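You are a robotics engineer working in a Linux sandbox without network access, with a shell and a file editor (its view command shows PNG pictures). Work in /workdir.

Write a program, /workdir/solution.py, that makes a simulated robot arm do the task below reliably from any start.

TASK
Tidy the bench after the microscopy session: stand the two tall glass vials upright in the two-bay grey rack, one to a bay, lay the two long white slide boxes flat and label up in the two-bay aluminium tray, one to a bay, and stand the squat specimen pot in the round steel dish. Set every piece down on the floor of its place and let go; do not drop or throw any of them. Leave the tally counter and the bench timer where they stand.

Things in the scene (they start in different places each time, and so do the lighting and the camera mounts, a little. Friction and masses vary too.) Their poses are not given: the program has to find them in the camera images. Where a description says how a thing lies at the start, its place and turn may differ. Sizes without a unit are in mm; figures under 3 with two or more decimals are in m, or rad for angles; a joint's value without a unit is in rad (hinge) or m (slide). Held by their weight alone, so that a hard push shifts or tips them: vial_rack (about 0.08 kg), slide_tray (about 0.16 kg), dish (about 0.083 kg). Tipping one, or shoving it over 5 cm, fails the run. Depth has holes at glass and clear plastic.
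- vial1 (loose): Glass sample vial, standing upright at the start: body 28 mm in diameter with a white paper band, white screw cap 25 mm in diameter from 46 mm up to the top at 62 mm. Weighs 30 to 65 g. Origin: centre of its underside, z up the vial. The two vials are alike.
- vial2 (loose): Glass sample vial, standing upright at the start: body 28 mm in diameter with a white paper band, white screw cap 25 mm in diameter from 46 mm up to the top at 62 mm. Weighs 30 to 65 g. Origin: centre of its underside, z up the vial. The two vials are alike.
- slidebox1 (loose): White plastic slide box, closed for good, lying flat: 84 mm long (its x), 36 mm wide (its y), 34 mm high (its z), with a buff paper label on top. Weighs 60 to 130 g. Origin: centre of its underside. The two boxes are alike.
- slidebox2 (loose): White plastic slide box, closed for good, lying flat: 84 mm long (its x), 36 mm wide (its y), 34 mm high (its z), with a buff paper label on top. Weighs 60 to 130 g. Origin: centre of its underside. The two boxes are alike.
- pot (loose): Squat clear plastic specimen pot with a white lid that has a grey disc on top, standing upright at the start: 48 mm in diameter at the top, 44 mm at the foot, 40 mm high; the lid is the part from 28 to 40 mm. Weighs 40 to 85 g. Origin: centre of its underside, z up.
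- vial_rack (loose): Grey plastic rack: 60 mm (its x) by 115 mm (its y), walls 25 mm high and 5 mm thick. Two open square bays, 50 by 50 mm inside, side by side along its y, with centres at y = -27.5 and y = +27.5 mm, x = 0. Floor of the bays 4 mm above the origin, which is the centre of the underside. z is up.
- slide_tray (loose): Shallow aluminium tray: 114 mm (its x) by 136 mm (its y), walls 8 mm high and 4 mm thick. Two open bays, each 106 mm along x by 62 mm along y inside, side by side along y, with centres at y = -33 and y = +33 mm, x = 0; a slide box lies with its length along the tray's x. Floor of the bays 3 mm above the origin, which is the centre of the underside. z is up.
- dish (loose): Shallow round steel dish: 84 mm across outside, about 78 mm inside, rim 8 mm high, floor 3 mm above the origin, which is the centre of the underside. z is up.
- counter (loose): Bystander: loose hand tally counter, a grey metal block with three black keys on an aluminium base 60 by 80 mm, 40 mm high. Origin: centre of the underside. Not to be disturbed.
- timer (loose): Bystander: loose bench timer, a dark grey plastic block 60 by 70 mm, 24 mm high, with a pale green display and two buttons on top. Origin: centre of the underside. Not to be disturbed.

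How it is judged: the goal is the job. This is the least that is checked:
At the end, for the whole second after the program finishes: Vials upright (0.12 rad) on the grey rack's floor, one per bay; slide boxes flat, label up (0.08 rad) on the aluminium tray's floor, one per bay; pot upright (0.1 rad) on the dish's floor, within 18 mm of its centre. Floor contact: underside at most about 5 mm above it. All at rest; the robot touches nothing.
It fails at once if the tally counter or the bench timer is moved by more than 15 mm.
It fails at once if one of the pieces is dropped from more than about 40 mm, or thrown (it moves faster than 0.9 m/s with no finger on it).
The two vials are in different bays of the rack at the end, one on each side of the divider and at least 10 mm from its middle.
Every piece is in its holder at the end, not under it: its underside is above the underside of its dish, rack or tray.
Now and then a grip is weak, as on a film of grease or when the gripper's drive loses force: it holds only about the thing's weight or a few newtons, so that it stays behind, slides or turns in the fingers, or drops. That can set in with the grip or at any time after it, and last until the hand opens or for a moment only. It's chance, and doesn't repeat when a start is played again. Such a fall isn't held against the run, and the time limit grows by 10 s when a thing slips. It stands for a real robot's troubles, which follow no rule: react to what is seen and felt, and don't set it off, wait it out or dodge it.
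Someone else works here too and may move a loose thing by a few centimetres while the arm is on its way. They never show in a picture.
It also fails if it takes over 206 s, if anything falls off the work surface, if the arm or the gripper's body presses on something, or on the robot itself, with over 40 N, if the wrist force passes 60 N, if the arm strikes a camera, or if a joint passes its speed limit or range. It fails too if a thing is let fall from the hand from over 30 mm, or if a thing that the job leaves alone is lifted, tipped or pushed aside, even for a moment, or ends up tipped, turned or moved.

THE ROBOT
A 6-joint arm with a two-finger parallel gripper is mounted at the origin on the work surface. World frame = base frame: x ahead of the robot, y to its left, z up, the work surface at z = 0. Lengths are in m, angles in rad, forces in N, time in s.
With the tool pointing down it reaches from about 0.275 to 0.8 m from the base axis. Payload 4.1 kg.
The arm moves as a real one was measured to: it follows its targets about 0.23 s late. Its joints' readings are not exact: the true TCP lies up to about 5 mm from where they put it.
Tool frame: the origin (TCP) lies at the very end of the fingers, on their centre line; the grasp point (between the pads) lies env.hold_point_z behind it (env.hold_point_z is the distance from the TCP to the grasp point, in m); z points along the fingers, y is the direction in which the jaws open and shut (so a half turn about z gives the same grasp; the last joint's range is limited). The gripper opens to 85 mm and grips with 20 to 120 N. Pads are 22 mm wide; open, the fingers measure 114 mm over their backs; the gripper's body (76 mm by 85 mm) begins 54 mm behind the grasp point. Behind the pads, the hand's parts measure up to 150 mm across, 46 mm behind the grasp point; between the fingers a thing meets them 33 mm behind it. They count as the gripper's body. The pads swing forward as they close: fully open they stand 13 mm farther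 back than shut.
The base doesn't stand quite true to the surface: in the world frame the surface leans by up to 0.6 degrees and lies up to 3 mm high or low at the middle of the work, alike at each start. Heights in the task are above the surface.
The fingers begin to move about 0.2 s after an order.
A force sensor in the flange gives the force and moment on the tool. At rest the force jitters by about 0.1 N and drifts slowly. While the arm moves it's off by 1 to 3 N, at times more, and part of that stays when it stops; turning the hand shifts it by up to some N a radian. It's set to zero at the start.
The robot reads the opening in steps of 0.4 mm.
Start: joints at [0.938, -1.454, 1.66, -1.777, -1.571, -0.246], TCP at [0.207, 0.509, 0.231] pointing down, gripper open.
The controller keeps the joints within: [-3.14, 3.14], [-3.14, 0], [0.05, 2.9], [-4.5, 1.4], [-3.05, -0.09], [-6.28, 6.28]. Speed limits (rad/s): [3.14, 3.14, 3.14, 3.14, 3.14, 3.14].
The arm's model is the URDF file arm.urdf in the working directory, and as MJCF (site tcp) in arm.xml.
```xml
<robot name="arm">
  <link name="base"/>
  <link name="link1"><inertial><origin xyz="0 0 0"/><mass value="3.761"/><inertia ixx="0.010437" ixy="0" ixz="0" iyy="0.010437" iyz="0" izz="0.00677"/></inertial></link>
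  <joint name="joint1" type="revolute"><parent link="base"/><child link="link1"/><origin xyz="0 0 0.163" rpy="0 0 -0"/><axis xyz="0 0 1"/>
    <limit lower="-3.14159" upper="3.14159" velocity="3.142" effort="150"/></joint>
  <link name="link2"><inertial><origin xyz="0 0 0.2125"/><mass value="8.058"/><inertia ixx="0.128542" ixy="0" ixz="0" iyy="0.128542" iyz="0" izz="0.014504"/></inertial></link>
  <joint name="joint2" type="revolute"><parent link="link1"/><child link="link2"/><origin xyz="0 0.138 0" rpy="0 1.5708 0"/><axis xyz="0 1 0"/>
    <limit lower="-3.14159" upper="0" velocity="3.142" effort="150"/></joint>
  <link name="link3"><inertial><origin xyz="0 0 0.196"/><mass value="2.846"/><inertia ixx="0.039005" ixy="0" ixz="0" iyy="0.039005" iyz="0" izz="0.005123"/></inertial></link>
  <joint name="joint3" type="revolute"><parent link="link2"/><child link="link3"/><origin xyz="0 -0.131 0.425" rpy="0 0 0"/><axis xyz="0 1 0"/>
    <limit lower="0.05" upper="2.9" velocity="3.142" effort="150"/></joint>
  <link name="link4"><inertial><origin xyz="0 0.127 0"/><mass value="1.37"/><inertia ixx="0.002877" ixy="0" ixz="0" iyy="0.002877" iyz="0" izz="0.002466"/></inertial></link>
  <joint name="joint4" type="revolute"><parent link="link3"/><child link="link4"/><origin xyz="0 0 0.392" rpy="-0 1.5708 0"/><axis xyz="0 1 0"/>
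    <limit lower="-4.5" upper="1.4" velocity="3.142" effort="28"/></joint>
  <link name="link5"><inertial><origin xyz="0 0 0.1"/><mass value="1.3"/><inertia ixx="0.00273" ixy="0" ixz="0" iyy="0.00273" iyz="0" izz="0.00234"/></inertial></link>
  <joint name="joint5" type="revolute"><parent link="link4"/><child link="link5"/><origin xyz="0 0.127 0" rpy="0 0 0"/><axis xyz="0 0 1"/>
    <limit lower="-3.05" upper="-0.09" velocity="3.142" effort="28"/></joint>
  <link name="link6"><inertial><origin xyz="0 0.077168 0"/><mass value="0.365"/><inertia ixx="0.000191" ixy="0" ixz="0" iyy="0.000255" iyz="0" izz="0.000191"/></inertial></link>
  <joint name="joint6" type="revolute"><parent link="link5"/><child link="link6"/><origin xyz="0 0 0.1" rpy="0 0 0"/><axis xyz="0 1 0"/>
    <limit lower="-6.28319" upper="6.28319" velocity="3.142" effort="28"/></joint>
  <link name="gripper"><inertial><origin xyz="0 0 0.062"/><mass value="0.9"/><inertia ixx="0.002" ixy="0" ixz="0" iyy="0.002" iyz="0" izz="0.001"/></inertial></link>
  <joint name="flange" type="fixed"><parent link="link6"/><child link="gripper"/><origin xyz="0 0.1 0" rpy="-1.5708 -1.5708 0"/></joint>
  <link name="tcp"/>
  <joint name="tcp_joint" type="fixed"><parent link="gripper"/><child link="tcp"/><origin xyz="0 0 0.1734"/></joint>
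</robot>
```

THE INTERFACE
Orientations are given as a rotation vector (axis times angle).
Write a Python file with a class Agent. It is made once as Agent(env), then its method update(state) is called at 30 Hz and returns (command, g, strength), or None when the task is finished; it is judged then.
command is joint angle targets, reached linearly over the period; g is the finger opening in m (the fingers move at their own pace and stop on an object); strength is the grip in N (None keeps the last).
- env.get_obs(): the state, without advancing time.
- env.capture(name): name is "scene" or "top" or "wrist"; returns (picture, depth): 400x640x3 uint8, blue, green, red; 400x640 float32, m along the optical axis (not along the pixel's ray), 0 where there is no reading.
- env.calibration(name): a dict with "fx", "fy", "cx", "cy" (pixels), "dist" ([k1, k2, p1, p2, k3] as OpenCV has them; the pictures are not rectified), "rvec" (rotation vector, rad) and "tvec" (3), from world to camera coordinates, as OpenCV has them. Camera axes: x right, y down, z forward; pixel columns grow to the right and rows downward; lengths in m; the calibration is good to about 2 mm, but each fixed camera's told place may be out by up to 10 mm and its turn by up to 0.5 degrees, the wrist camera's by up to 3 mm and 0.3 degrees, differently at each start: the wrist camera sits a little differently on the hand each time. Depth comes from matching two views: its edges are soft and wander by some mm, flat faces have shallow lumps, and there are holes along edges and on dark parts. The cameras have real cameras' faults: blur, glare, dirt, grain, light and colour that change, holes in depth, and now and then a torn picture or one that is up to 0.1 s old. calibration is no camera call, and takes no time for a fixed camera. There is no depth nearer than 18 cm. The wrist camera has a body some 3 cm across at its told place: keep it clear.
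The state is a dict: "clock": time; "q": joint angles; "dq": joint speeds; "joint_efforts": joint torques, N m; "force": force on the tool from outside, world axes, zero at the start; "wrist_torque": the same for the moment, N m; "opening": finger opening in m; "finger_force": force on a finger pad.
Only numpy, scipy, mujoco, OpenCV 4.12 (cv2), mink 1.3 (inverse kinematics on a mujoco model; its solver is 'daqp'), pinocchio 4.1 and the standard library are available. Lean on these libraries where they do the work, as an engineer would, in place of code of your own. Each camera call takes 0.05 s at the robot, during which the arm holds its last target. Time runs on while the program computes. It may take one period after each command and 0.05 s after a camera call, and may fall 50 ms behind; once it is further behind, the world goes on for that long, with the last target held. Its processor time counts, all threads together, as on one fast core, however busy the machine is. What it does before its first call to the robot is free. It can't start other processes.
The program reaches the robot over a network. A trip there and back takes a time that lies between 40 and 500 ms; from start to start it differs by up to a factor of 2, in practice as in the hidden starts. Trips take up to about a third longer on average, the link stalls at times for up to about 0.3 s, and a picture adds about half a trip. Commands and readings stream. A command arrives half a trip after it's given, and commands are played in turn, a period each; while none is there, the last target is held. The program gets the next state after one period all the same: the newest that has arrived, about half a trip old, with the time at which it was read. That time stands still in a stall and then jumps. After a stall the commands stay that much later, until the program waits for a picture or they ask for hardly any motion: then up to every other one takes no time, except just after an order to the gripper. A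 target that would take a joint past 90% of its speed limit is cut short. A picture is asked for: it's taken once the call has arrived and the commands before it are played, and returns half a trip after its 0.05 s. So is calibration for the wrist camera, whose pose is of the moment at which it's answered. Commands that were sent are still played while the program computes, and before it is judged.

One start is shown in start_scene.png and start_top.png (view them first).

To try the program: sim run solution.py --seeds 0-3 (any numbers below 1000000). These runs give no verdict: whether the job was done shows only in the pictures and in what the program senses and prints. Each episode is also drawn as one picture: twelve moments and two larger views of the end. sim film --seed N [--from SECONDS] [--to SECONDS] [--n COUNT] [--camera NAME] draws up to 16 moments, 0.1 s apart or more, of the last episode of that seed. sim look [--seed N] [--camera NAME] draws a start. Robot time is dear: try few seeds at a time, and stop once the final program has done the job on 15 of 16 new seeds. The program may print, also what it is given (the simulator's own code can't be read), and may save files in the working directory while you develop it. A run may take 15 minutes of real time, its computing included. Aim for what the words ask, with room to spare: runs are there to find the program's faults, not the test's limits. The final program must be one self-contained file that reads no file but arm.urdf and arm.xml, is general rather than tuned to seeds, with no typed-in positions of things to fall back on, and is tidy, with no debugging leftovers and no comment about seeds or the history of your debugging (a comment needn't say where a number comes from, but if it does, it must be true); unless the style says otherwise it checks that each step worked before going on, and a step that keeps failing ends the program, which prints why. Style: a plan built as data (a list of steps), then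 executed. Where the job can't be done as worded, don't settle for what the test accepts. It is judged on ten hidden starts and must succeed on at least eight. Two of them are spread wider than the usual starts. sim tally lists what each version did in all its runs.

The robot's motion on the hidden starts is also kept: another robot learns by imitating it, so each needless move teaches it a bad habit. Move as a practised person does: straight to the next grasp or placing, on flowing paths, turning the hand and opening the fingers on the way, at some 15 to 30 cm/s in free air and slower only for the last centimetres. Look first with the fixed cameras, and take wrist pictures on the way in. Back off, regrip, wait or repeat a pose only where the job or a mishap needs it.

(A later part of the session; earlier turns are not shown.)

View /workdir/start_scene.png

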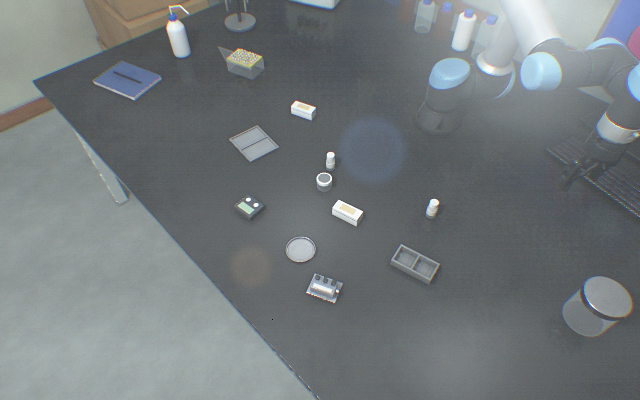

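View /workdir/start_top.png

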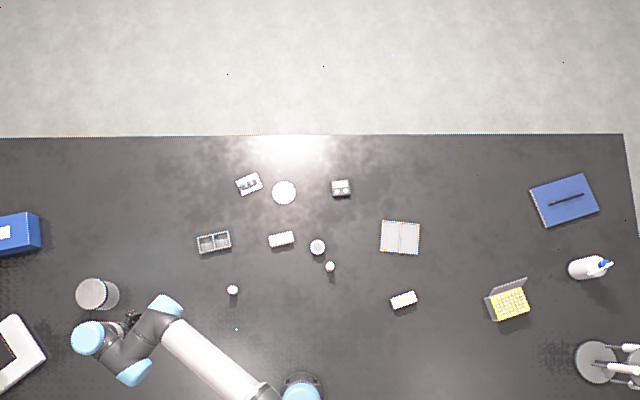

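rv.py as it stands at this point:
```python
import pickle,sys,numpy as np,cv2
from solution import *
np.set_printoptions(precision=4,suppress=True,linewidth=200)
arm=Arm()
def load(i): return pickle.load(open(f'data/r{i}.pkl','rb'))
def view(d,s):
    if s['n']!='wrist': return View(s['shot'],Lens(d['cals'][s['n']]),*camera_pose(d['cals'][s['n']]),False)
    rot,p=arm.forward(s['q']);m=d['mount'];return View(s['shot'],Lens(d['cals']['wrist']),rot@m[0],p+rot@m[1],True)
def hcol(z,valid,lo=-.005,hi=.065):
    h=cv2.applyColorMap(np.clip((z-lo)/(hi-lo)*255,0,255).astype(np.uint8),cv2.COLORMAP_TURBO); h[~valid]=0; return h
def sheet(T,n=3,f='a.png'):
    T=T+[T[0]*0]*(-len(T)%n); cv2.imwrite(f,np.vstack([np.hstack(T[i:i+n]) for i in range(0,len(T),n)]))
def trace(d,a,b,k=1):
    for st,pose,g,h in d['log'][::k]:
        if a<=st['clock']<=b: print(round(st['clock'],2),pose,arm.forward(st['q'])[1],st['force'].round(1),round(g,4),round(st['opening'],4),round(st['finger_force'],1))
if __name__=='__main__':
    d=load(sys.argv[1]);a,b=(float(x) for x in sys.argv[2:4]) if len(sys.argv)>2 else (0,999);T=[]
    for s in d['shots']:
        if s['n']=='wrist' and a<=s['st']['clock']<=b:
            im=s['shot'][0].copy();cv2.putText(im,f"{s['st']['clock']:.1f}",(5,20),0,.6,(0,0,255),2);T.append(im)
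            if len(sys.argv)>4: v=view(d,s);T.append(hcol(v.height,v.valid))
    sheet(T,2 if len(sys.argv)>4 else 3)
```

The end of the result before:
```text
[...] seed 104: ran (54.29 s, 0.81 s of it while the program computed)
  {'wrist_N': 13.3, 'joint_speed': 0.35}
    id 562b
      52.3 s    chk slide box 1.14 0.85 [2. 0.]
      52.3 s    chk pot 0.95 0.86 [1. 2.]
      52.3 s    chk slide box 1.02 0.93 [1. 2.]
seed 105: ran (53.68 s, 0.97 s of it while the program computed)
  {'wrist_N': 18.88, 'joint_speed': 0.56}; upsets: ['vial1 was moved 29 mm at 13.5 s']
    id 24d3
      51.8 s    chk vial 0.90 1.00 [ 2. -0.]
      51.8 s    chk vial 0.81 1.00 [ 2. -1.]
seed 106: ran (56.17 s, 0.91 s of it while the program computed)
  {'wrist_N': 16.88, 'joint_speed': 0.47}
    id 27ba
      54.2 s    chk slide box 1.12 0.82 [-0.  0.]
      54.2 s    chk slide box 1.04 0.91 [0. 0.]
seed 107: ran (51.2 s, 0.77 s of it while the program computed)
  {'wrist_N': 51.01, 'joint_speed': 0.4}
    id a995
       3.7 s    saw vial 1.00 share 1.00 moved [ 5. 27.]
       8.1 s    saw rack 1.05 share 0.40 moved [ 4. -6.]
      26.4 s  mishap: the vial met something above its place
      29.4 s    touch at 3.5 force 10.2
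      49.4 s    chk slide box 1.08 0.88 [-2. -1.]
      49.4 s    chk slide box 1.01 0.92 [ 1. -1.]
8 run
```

```bash
cd /workdir; grep -A42 "^seed 107: ran" o.txt; python rv.py a995 17 40 d; python -c "
from rv import *
d=load('a995');trace(d,21.5,22.8,2);print();trace(d,25.2,30.2,2)"
```

View /workdir/a.png

```text
seed 107: ran (51.2 s, 0.77 s of it while the program computed)
  peaks (forces smoothed over 0.04 s; joint_speed as a share of its limit): {'wrist_N': 51.01, 'joint_speed': 0.4}
  printed:
    id a995
       0.1 s  pick: vial
       3.7 s    saw vial 1.00 share 1.00 moved [ 5. 27.]
       5.6 s    gap 0.013 grip 0.0270 20.5 [-0.7 -0.8  6.1]
       5.6 s  place: vial
       8.1 s    saw rack 1.05 share 0.40 moved [ 4. -6.]
      10.0 s    touch at 0.2 force 2.9
      10.5 s  pick: pot
      12.3 s    saw pot 1.05 share 1.00 moved [-2.  3.]
      14.2 s    gap 0.013 grip 0.0472 19.8 [-0.8  0.3  5.7]
      14.2 s  place: pot
      16.7 s    saw dish 0.81 share 0.74 moved [1. 1.]
      18.6 s    touch at 0.6 force 2.7
      19.1 s  pick: vial
      21.3 s    saw vial 1.02 share 1.00 moved [ 1. -1.]
      23.1 s    gap 0.013 grip 0.0270 21.3 [-0.9  1.4  5.8]
      23.1 s  place: vial
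      25.1 s    saw rack 0.99 share 0.80 moved [ 2. -4.]
      26.4 s  mishap: the vial met something above its place
      26.4 s  place: vial
      27.9 s    saw rack 1.00 share 0.80 moved [-0.  2.]
      29.4 s    touch at 3.5 force 10.2
      29.9 s  pick: slide box
      32.3 s    saw slide box 1.00 share 0.99 moved [-1. -4.]
      34.2 s    gap 0.013 grip 0.0355 21.1 [0.7 0.7 4.1]
      34.2 s  place: slide box
      36.8 s    saw tray 0.87 share 0.53 moved [ 2. -4.]
      38.9 s    touch at 0.2 force 2.7
      39.3 s  pick: slide box
      41.4 s    saw slide box 0.97 share 1.00 moved [ 0. -8.]
      43.3 s    gap 0.013 grip 0.0355 20.4 [ 0.4 -2.5  3.1]
      43.3 s  place: slide box
      45.4 s    saw tray 0.83 share 0.56 moved [ 0. -1.]
      47.4 s    touch at 0.4 force 3.3
      47.9 s  check
      49.4 s    chk slide box 1.08 0.88 [-2. -1.]
      49.4 s    chk slide box 1.01 0.92 [ 1. -1.]
      49.4 s  done
seed 100 drawn, picture: /workdir/pics/film_36_100.png
seed 101 drawn, picture: /workdir/pics/film_36_101.png
21.5 [0.5115 0.1432 0.1203 1.184  0.    ] [0.511 0.144 0.135] [1.  0.4 0.6] 0.054 0.054 0.0
21.57 [0.5117 0.1429 0.1094 1.184  0.    ] [0.511 0.144 0.135] [0.7 0.5 0.3] 0.054 0.054 0.0
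21.63 [0.5118 0.1427 0.0955 1.184  0.    ] [0.511  0.144  0.1349] [0.7 0.6 0.7] 0.054 0.054 0.0
21.7 [0.5119 0.1426 0.0805 1.184  0.    ] [0.5111 0.1439 0.1342] [0.9 0.8 0.6] 0.054 0.054 0.0
21.77 [0.5119 0.1426 0.0671 1.184  0.    ] [0.5112 0.1438 0.1323] [0.9 0.4 0.5] 0.054 0.054 0.0
21.82 [0.5119 0.1426 0.0569 1.184  0.    ] [0.5114 0.1437 0.1291] [0.6 1.1 0.3] 0.054 0.054 0.0
21.9 [0.5119 0.1426 0.0494 1.184  0.    ] [0.5117 0.1434 0.1224] [0.1 0.9 0.7] 0.054 0.054 0.0
21.96 [0.5119 0.1426 0.0438 1.184  0.    ] [0.512  0.1432 0.1148] [ 1.2  0.2 -0.5] 0.054 0.054 0.0
22.03 [0.5119 0.1426 0.0396 1.184  0.    ] [0.5123 0.143  0.1026] [0.1 1.  0.7] 0.054 0.054 0.0
22.1 [0.5119 0.1426 0.0366 1.184  0.    ] [0.5124 0.1428 0.0904] [ 0.6  0.1 -0.1] 0.054 0.054 0.0
22.17 [0.5119 0.1426 0.0343 1.184  0.    ] [0.5125 0.1427 0.0786] [0.4 1.2 0.1] 0.054 0.054 0.0
22.23 [0.5119 0.1426 0.0326 1.184  0.    ] [0.5124 0.1427 0.0692] [ 0.9  0.7 -0. ] 0.054 0.054 0.0
22.3 [0.5119 0.1426 0.0314 1.184  0.    ] [0.5123 0.1426 0.0591] [ 0.6  0.5 -0.8] 0.054 0.054 0.0
22.37 [0.5119 0.1426 0.0307 1.184  0.    ] [0.5122 0.1426 0.0518] [1.6 0.2 0.7] 0.054 0.054 0.0
22.43 [0.5119 0.1426 0.0305 1.184  0.    ] [0.5121 0.1426 0.0467] [1.2 0.8 0.7] 0.054 0.054 0.0
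22.5 [0.5119 0.1426 0.0305 1.184  0.    ] [0.512  0.1426 0.0416] [ 1.5 -0.1  0.3] 0.0 0.054 0.0
22.57 [0.5119 0.1426 0.0305 1.184  0.    ] [0.512  0.1426 0.0383] [1.1 0.5 0.5] 0.0 0.054 0.0
22.62 [0.5119 0.1426 0.0305 1.184  0.    ] [0.512  0.1426 0.0359] [ 0.9  0.8 -0.1] 0.0 0.054 0.0
22.7 [0.5119 0.1426 0.0305 1.184  0.    ] [0.5119 0.1426 0.0337] [1.  0.4 0.2] 0.0 0.054 0.0
22.77 [0.5119 0.1426 0.0305 1.184  0.    ] [0.5119 0.1426 0.0324] [0.9 0.3 0.1] 0.0 0.054 0.0

25.25 [0.5432 0.0055 0.1249 1.184  0.    ] [0.5421 0.008  0.135 ] [ 0.6  0.9 -0.4] 0.0 0.0263 23.3
25.32 [0.5436 0.0045 0.1156 1.184  0.    ] [0.5421 0.0079 0.135 ] [ 0.6  0.9 -0.2] 0.0 0.0263 23.3
25.38 [0.5438 0.0041 0.1032 1.184  0.    ] [0.5421 0.0079 0.1349] [ 0.9  1.  -0.4] 0.0 0.0263 23.3
25.45 [0.5438 0.004  0.0887 1.184  0.    ] [0.5422 0.0077 0.1345] [ 0.8  0.7 -0. ] 0.0 0.0263 23.3
25.52 [0.5438 0.004  0.0749 1.184  0.    ] [0.5424 0.0074 0.1333] [1.1 1.  0.2] 0.0 0.0263 23.3
25.58 [0.5438 0.004  0.064  1.184  0.    ] [0.5427 0.0067 0.1303] [1.1 0.4 0.6] 0.0 0.0263 23.3
25.65 [0.5438 0.004  0.0559 1.184  0.    ] [0.5432 0.0059 0.1252] [ 1.3 -0.2  0.7] 0.0 0.0263 23.3
25.72 [0.5438 0.004  0.0498 1.184  0.    ] [0.5436 0.0052 0.1175] [ 1.5 -0.7  0.4] 0.0 0.0263 23.3
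25.78 [0.5438 0.004  0.0454 1.184  0.    ] [0.544  0.0047 0.1074] [1.1 0.3 0. ] 0.0 0.0263 23.3
25.85 [0.5438 0.004  0.0421 1.184  0.    ] [0.5442 0.0044 0.0959] [ 0.7  1.5 -0.7] 0.0 0.0263 23.3
25.92 [0.5438 0.004  0.0397 1.184  0.    ] [0.5442 0.0041 0.0843] [ 1.   1.6 -0.2] 0.0 0.0263 23.3
25.98 [0.5438 0.004  0.0378 1.184  0.    ] [0.5442 0.004  0.0737] [ 0.8  1.  -0.4] 0.0 0.0263 23.3
26.04 [0.5438 0.004  0.0365 1.184  0.    ] [0.5441 0.004  0.0657] [ 0.7  1.  -0.4] 0.0 0.0263 23.3
26.12 [0.5438 0.004  0.0357 1.184  0.    ] [0.544  0.004  0.0574] [ 0.6  0.8 -1.4] 0.0 0.0263 23.3
26.18 [0.5438 0.004  0.0354 1.184  0.    ] [0.5439 0.004  0.0516] [ 0.7  0.6 -0.2] 0.0 0.0263 23.3
26.25 [0.5438 0.004  0.0352 1.184  0.    ] [0.5439 0.004  0.0471] [ 1.1  1.4 -0.7] 0.0 0.0263 23.3
26.32 [0.5438 0.004  0.0349 1.184  0.    ] [0.5439 0.004  0.0437] [ 0.1  0.5 -0.5] 0.0 0.0263 23.3
26.38 [0.5438 0.004  0.0347 1.184  0.    ] [0.5438 0.004  0.0412] [ 1.1  0.4 -0.3] 0.0 0.0263 23.3
26.45 [0.5438 0.004  0.0346 1.184  0.    ] [0.5439 0.004  0.039 ] [-2.6  1.9 19.2] 0.0 0.0263 25.0
26.52 [0.5438 0.004  0.0356 1.184  0.    ] [0.5448 0.0038 0.0388] [-4.5  1.9 30.2] 0.0 0.0263 26.0
26.58 [0.5438 0.004  0.0388 1.184  0.    ] [0.5453 0.0037 0.0387] [-5.9  2.1 38.4] 0.0 0.0263 26.7
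26.65 [0.5438 0.004  0.045  1.184  0.    ] [0.5456 0.0036 0.0385] [-7.2  2.3 44.6] 0.0 0.0263 27.3
26.72 [0.5438 0.004  0.0544 1.184  0.    ] [0.5459 0.0036 0.0384] [-7.7  2.5 48.3] 0.0 0.0263 27.6
26.78 [0.5438 0.004  0.0668 1.184  0.    ] [0.546  0.0035 0.0384] [-9.3  3.  50.7] 0.0 0.0263 27.9
26.85 [0.5438 0.004  0.0819 1.184  0.    ] [0.546  0.0035 0.0385] [-6.3  2.3 43.3] 0.0 0.0263 27.2
26.92 [0.5438 0.004  0.0974 1.184  0.    ] [0.5457 0.0036 0.0389] [ 3.8  0.2 16.4] 0.0 0.0263 24.9
26.98 [0.5438 0.004  0.111  1.184  0.    ] [0.5445 0.0038 0.0397] [ 1.1  0.5 -1.8] 0.0 0.0263 23.5
27.05 [0.5438 0.004  0.1215 1.184  0.    ] [0.5437 0.004  0.044 ] [ 1.3  0.6 -1.3] 0.0 0.0263 23.5
27.11 [0.5438 0.004  0.1288 1.184  0.    ] [0.5438 0.004  0.0501] [ 1.4  0.5 -0.8] 0.0 0.0263 23.5
27.18 [0.5438 0.004  0.1331 1.184  0.    ] [0.5439 0.004  0.0611] [ 0.9  1.2 -0.4] 0.0 0.0263 23.5
27.25 [0.5438 0.004  0.1347 1.184  0.    ] [0.5442 0.0039 0.0731] [ 1.5  1.1 -0.5] 0.0 0.0263 23.5
27.31 [0.5438 0.004  0.135  1.184  0.    ] [0.5444 0.0039 0.0844] [ 1.4  0.7 -1.2] 0.0 0.0263 23.5
27.38 [0.5438 0.004  0.135  1.184  0.    ] [0.5446 0.0038 0.0984] [ 1.2  1.2 -0.4] 0.0 0.0263 23.5
27.45 [0.5438 0.004  0.135  1.184  0.    ] [0.5446 0.0038 0.1094] [ 1.7 -0.4 -0.6] 0.0 0.0263 23.5
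27.52 [0.5438 0.004  0.135  1.184  0.    ] [0.5445 0.0039 0.1182] [ 1.   0.6 -0.3] 0.0 0.0263 23.5
27.58 [0.5438 0.004  0.1349 1.184  0.    ] [0.5444 0.0039 0.1246] [ 0.5  0.8 -0.3] 0.0 0.0263 23.5
28.01 [0.5438 0.0042 0.1339 1.184  0.    ] [0.5438 0.004  0.1347] [ 1.1  0.5 -1.3] 0.0 0.0263 23.5
28.07 [0.5437 0.0045 0.1308 1.184  0.    ] [0.5438 0.004  0.1348] [ 1.1  0.4 -1.7] 0.0 0.0263 23.5
28.13 [0.5435 0.005  0.1246 1.184  0.    ] [0.5438 0.004  0.1349] [ 1.   0.6 -1.6] 0.0 0.0263 23.5
28.2 [0.5434 0.0054 0.1152 1.184  0.    ] [0.5438 0.004  0.1349] [ 1.   0.5 -1.2] 0.0 0.0263 23.5
28.27 [0.5434 0.0056 0.1028 1.184  0.    ] [0.5438 0.004  0.1349] [ 1.1  0.4 -1.5] 0.0 0.0263 23.5
28.33 [0.5434 0.0056 0.0885 1.184  0.    ] [0.5438 0.0041 0.1346] [ 1.1 -0.  -0.8] 0.0 0.0263 23.5
28.4 [0.5434 0.0056 0.0751 1.184  0.    ] [0.5438 0.0042 0.1334] [ 0.7  0.5 -0.1] 0.0 0.0263 23.5
28.48 [0.5434 0.0056 0.0646 1.184  0.    ] [0.5438 0.0045 0.1301] [1.3 1.  0.5] 0.0 0.0263 23.5
28.54 [0.5434 0.0056 0.0568 1.184  0.    ] [0.5438 0.0048 0.1249] [ 1.3  0.3 -0.6] 0.0 0.0263 23.5
28.61 [0.5434 0.0056 0.051  1.184  0.    ] [0.5439 0.005  0.1172] [ 1.1 -0.1  1.1] 0.0 0.0263 23.5
28.68 [0.5434 0.0056 0.0467 1.184  0.    ] [0.544  0.0052 0.1072] [0.1 0.  1.3] 0.0 0.0263 23.5
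28.74 [0.5434 0.0056 0.0436 1.184  0.    ] [0.544  0.0053 0.0957] [ 0.5 -0.   0.3] 0.0 0.0263 23.5
28.81 [0.5434 0.0056 0.0412 1.184  0.    ] [0.5439 0.0054 0.0844] [ 1.5  0.8 -0.4] 0.0 0.0263 23.5
28.87 [0.5434 0.0056 0.0395 1.184  0.    ] [0.5438 0.0054 0.0753] [0.7 1.  0.1] 0.0 0.0263 23.5
28.94 [0.5434 0.0056 0.0382 1.184  0.    ] [0.5437 0.0055 0.0655] [ 1.3  0.2 -0.6] 0.0 0.0263 23.5
29.01 [0.5434 0.0056 0.0375 1.184  0.    ] [0.5436 0.0055 0.0585] [ 0.8  1.  -1.1] 0.0 0.0263 23.5
29.07 [0.5434 0.0056 0.0372 1.184  0.    ] [0.5435 0.0056 0.0529] [ 1.2  1.1 -1.3] 0.0 0.0263 23.5
29.14 [0.5434 0.0056 0.0371 1.184  0.    ] [0.5434 0.0056 0.0485] [ 0.8  0.5 -0.3] 0.0 0.0263 23.5
29.21 [0.5434 0.0056 0.0368 1.184  0.    ] [0.5434 0.0056 0.0451] [ 0.9  0.  -0.8] 0.0 0.0263 23.5
29.27 [0.5434 0.0056 0.0365 1.184  0.    ] [0.5434 0.0056 0.0425] [ 0.7  0.6 -0.3] 0.0 0.0263 23.5
29.33 [0.5434 0.0056 0.0363 1.184  0.    ] [0.5433 0.0056 0.0407] [ 1.4  0.3 -0.2] 0.0 0.0263 23.5
29.41 [0.5434 0.0056 0.0392 1.184  0.    ] [0.5433 0.0056 0.0392] [-1.2  0.6  9.8] 0.04 0.0263 24.4
29.48 [0.5434 0.0056 0.0392 1.184  0.    ] [0.5439 0.0055 0.039 ] [-2.5  0.9 17.6] 0.04 0.0263 24.9
29.54 [0.5434 0.0056 0.0392 1.184  0.    ] [0.5442 0.0054 0.0389] [-3.3  0.8 23.1] 0.04 0.0263 25.4
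29.61 [0.5434 0.0056 0.0392 1.184  0.    ] [0.5445 0.0054 0.0388] [-4.6  1.4 27.4] 0.04 0.0263 25.8
29.68 [0.5434 0.0056 0.0392 1.184  0.    ] [0.5446 0.0053 0.0388] [-5.4  1.7 30.3] 0.04 0.0263 26.1
29.73 [0.5434 0.0056 0.0392 1.184  0.    ] [0.5446 0.0053 0.0389] [-1.8  0.8 20.2] 0.04 0.0263 25.2
29.81 [0.5434 0.0056 0.0392 1.184  0.    ] [0.5444 0.0054 0.0391] [ 2.4 -0.   9.1] 0.04 0.0263 24.2
29.88 [0.5434 0.0056 0.0393 1.184  0.    ] [0.5436 0.0055 0.0388] [0.4 0.9 0.6] 0.04 0.0348 0.0
29.94 [0.5434 0.0056 0.0403 1.184  0.    ] [0.5434 0.0056 0.0388] [1.  0.3 0.1] 0.04 0.0398 0.0
30.01 [0.5434 0.0056 0.0435 1.184  0.    ] [0.5434 0.0056 0.0389] [0.9 0.5 0.1] 0.04 0.0401 0.0
30.07 [0.5434 0.0056 0.0497 1.184  0.    ] [0.5434 0.0056 0.0391] [ 1.   0.7 -0.1] 0.04 0.0401 0.0
30.14 [0.5434 0.0056 0.0591 1.184  0.    ] [0.5434 0.0056 0.0391] [ 0.9  0.6 -0. ] 0.04 0.0401 0.0
```

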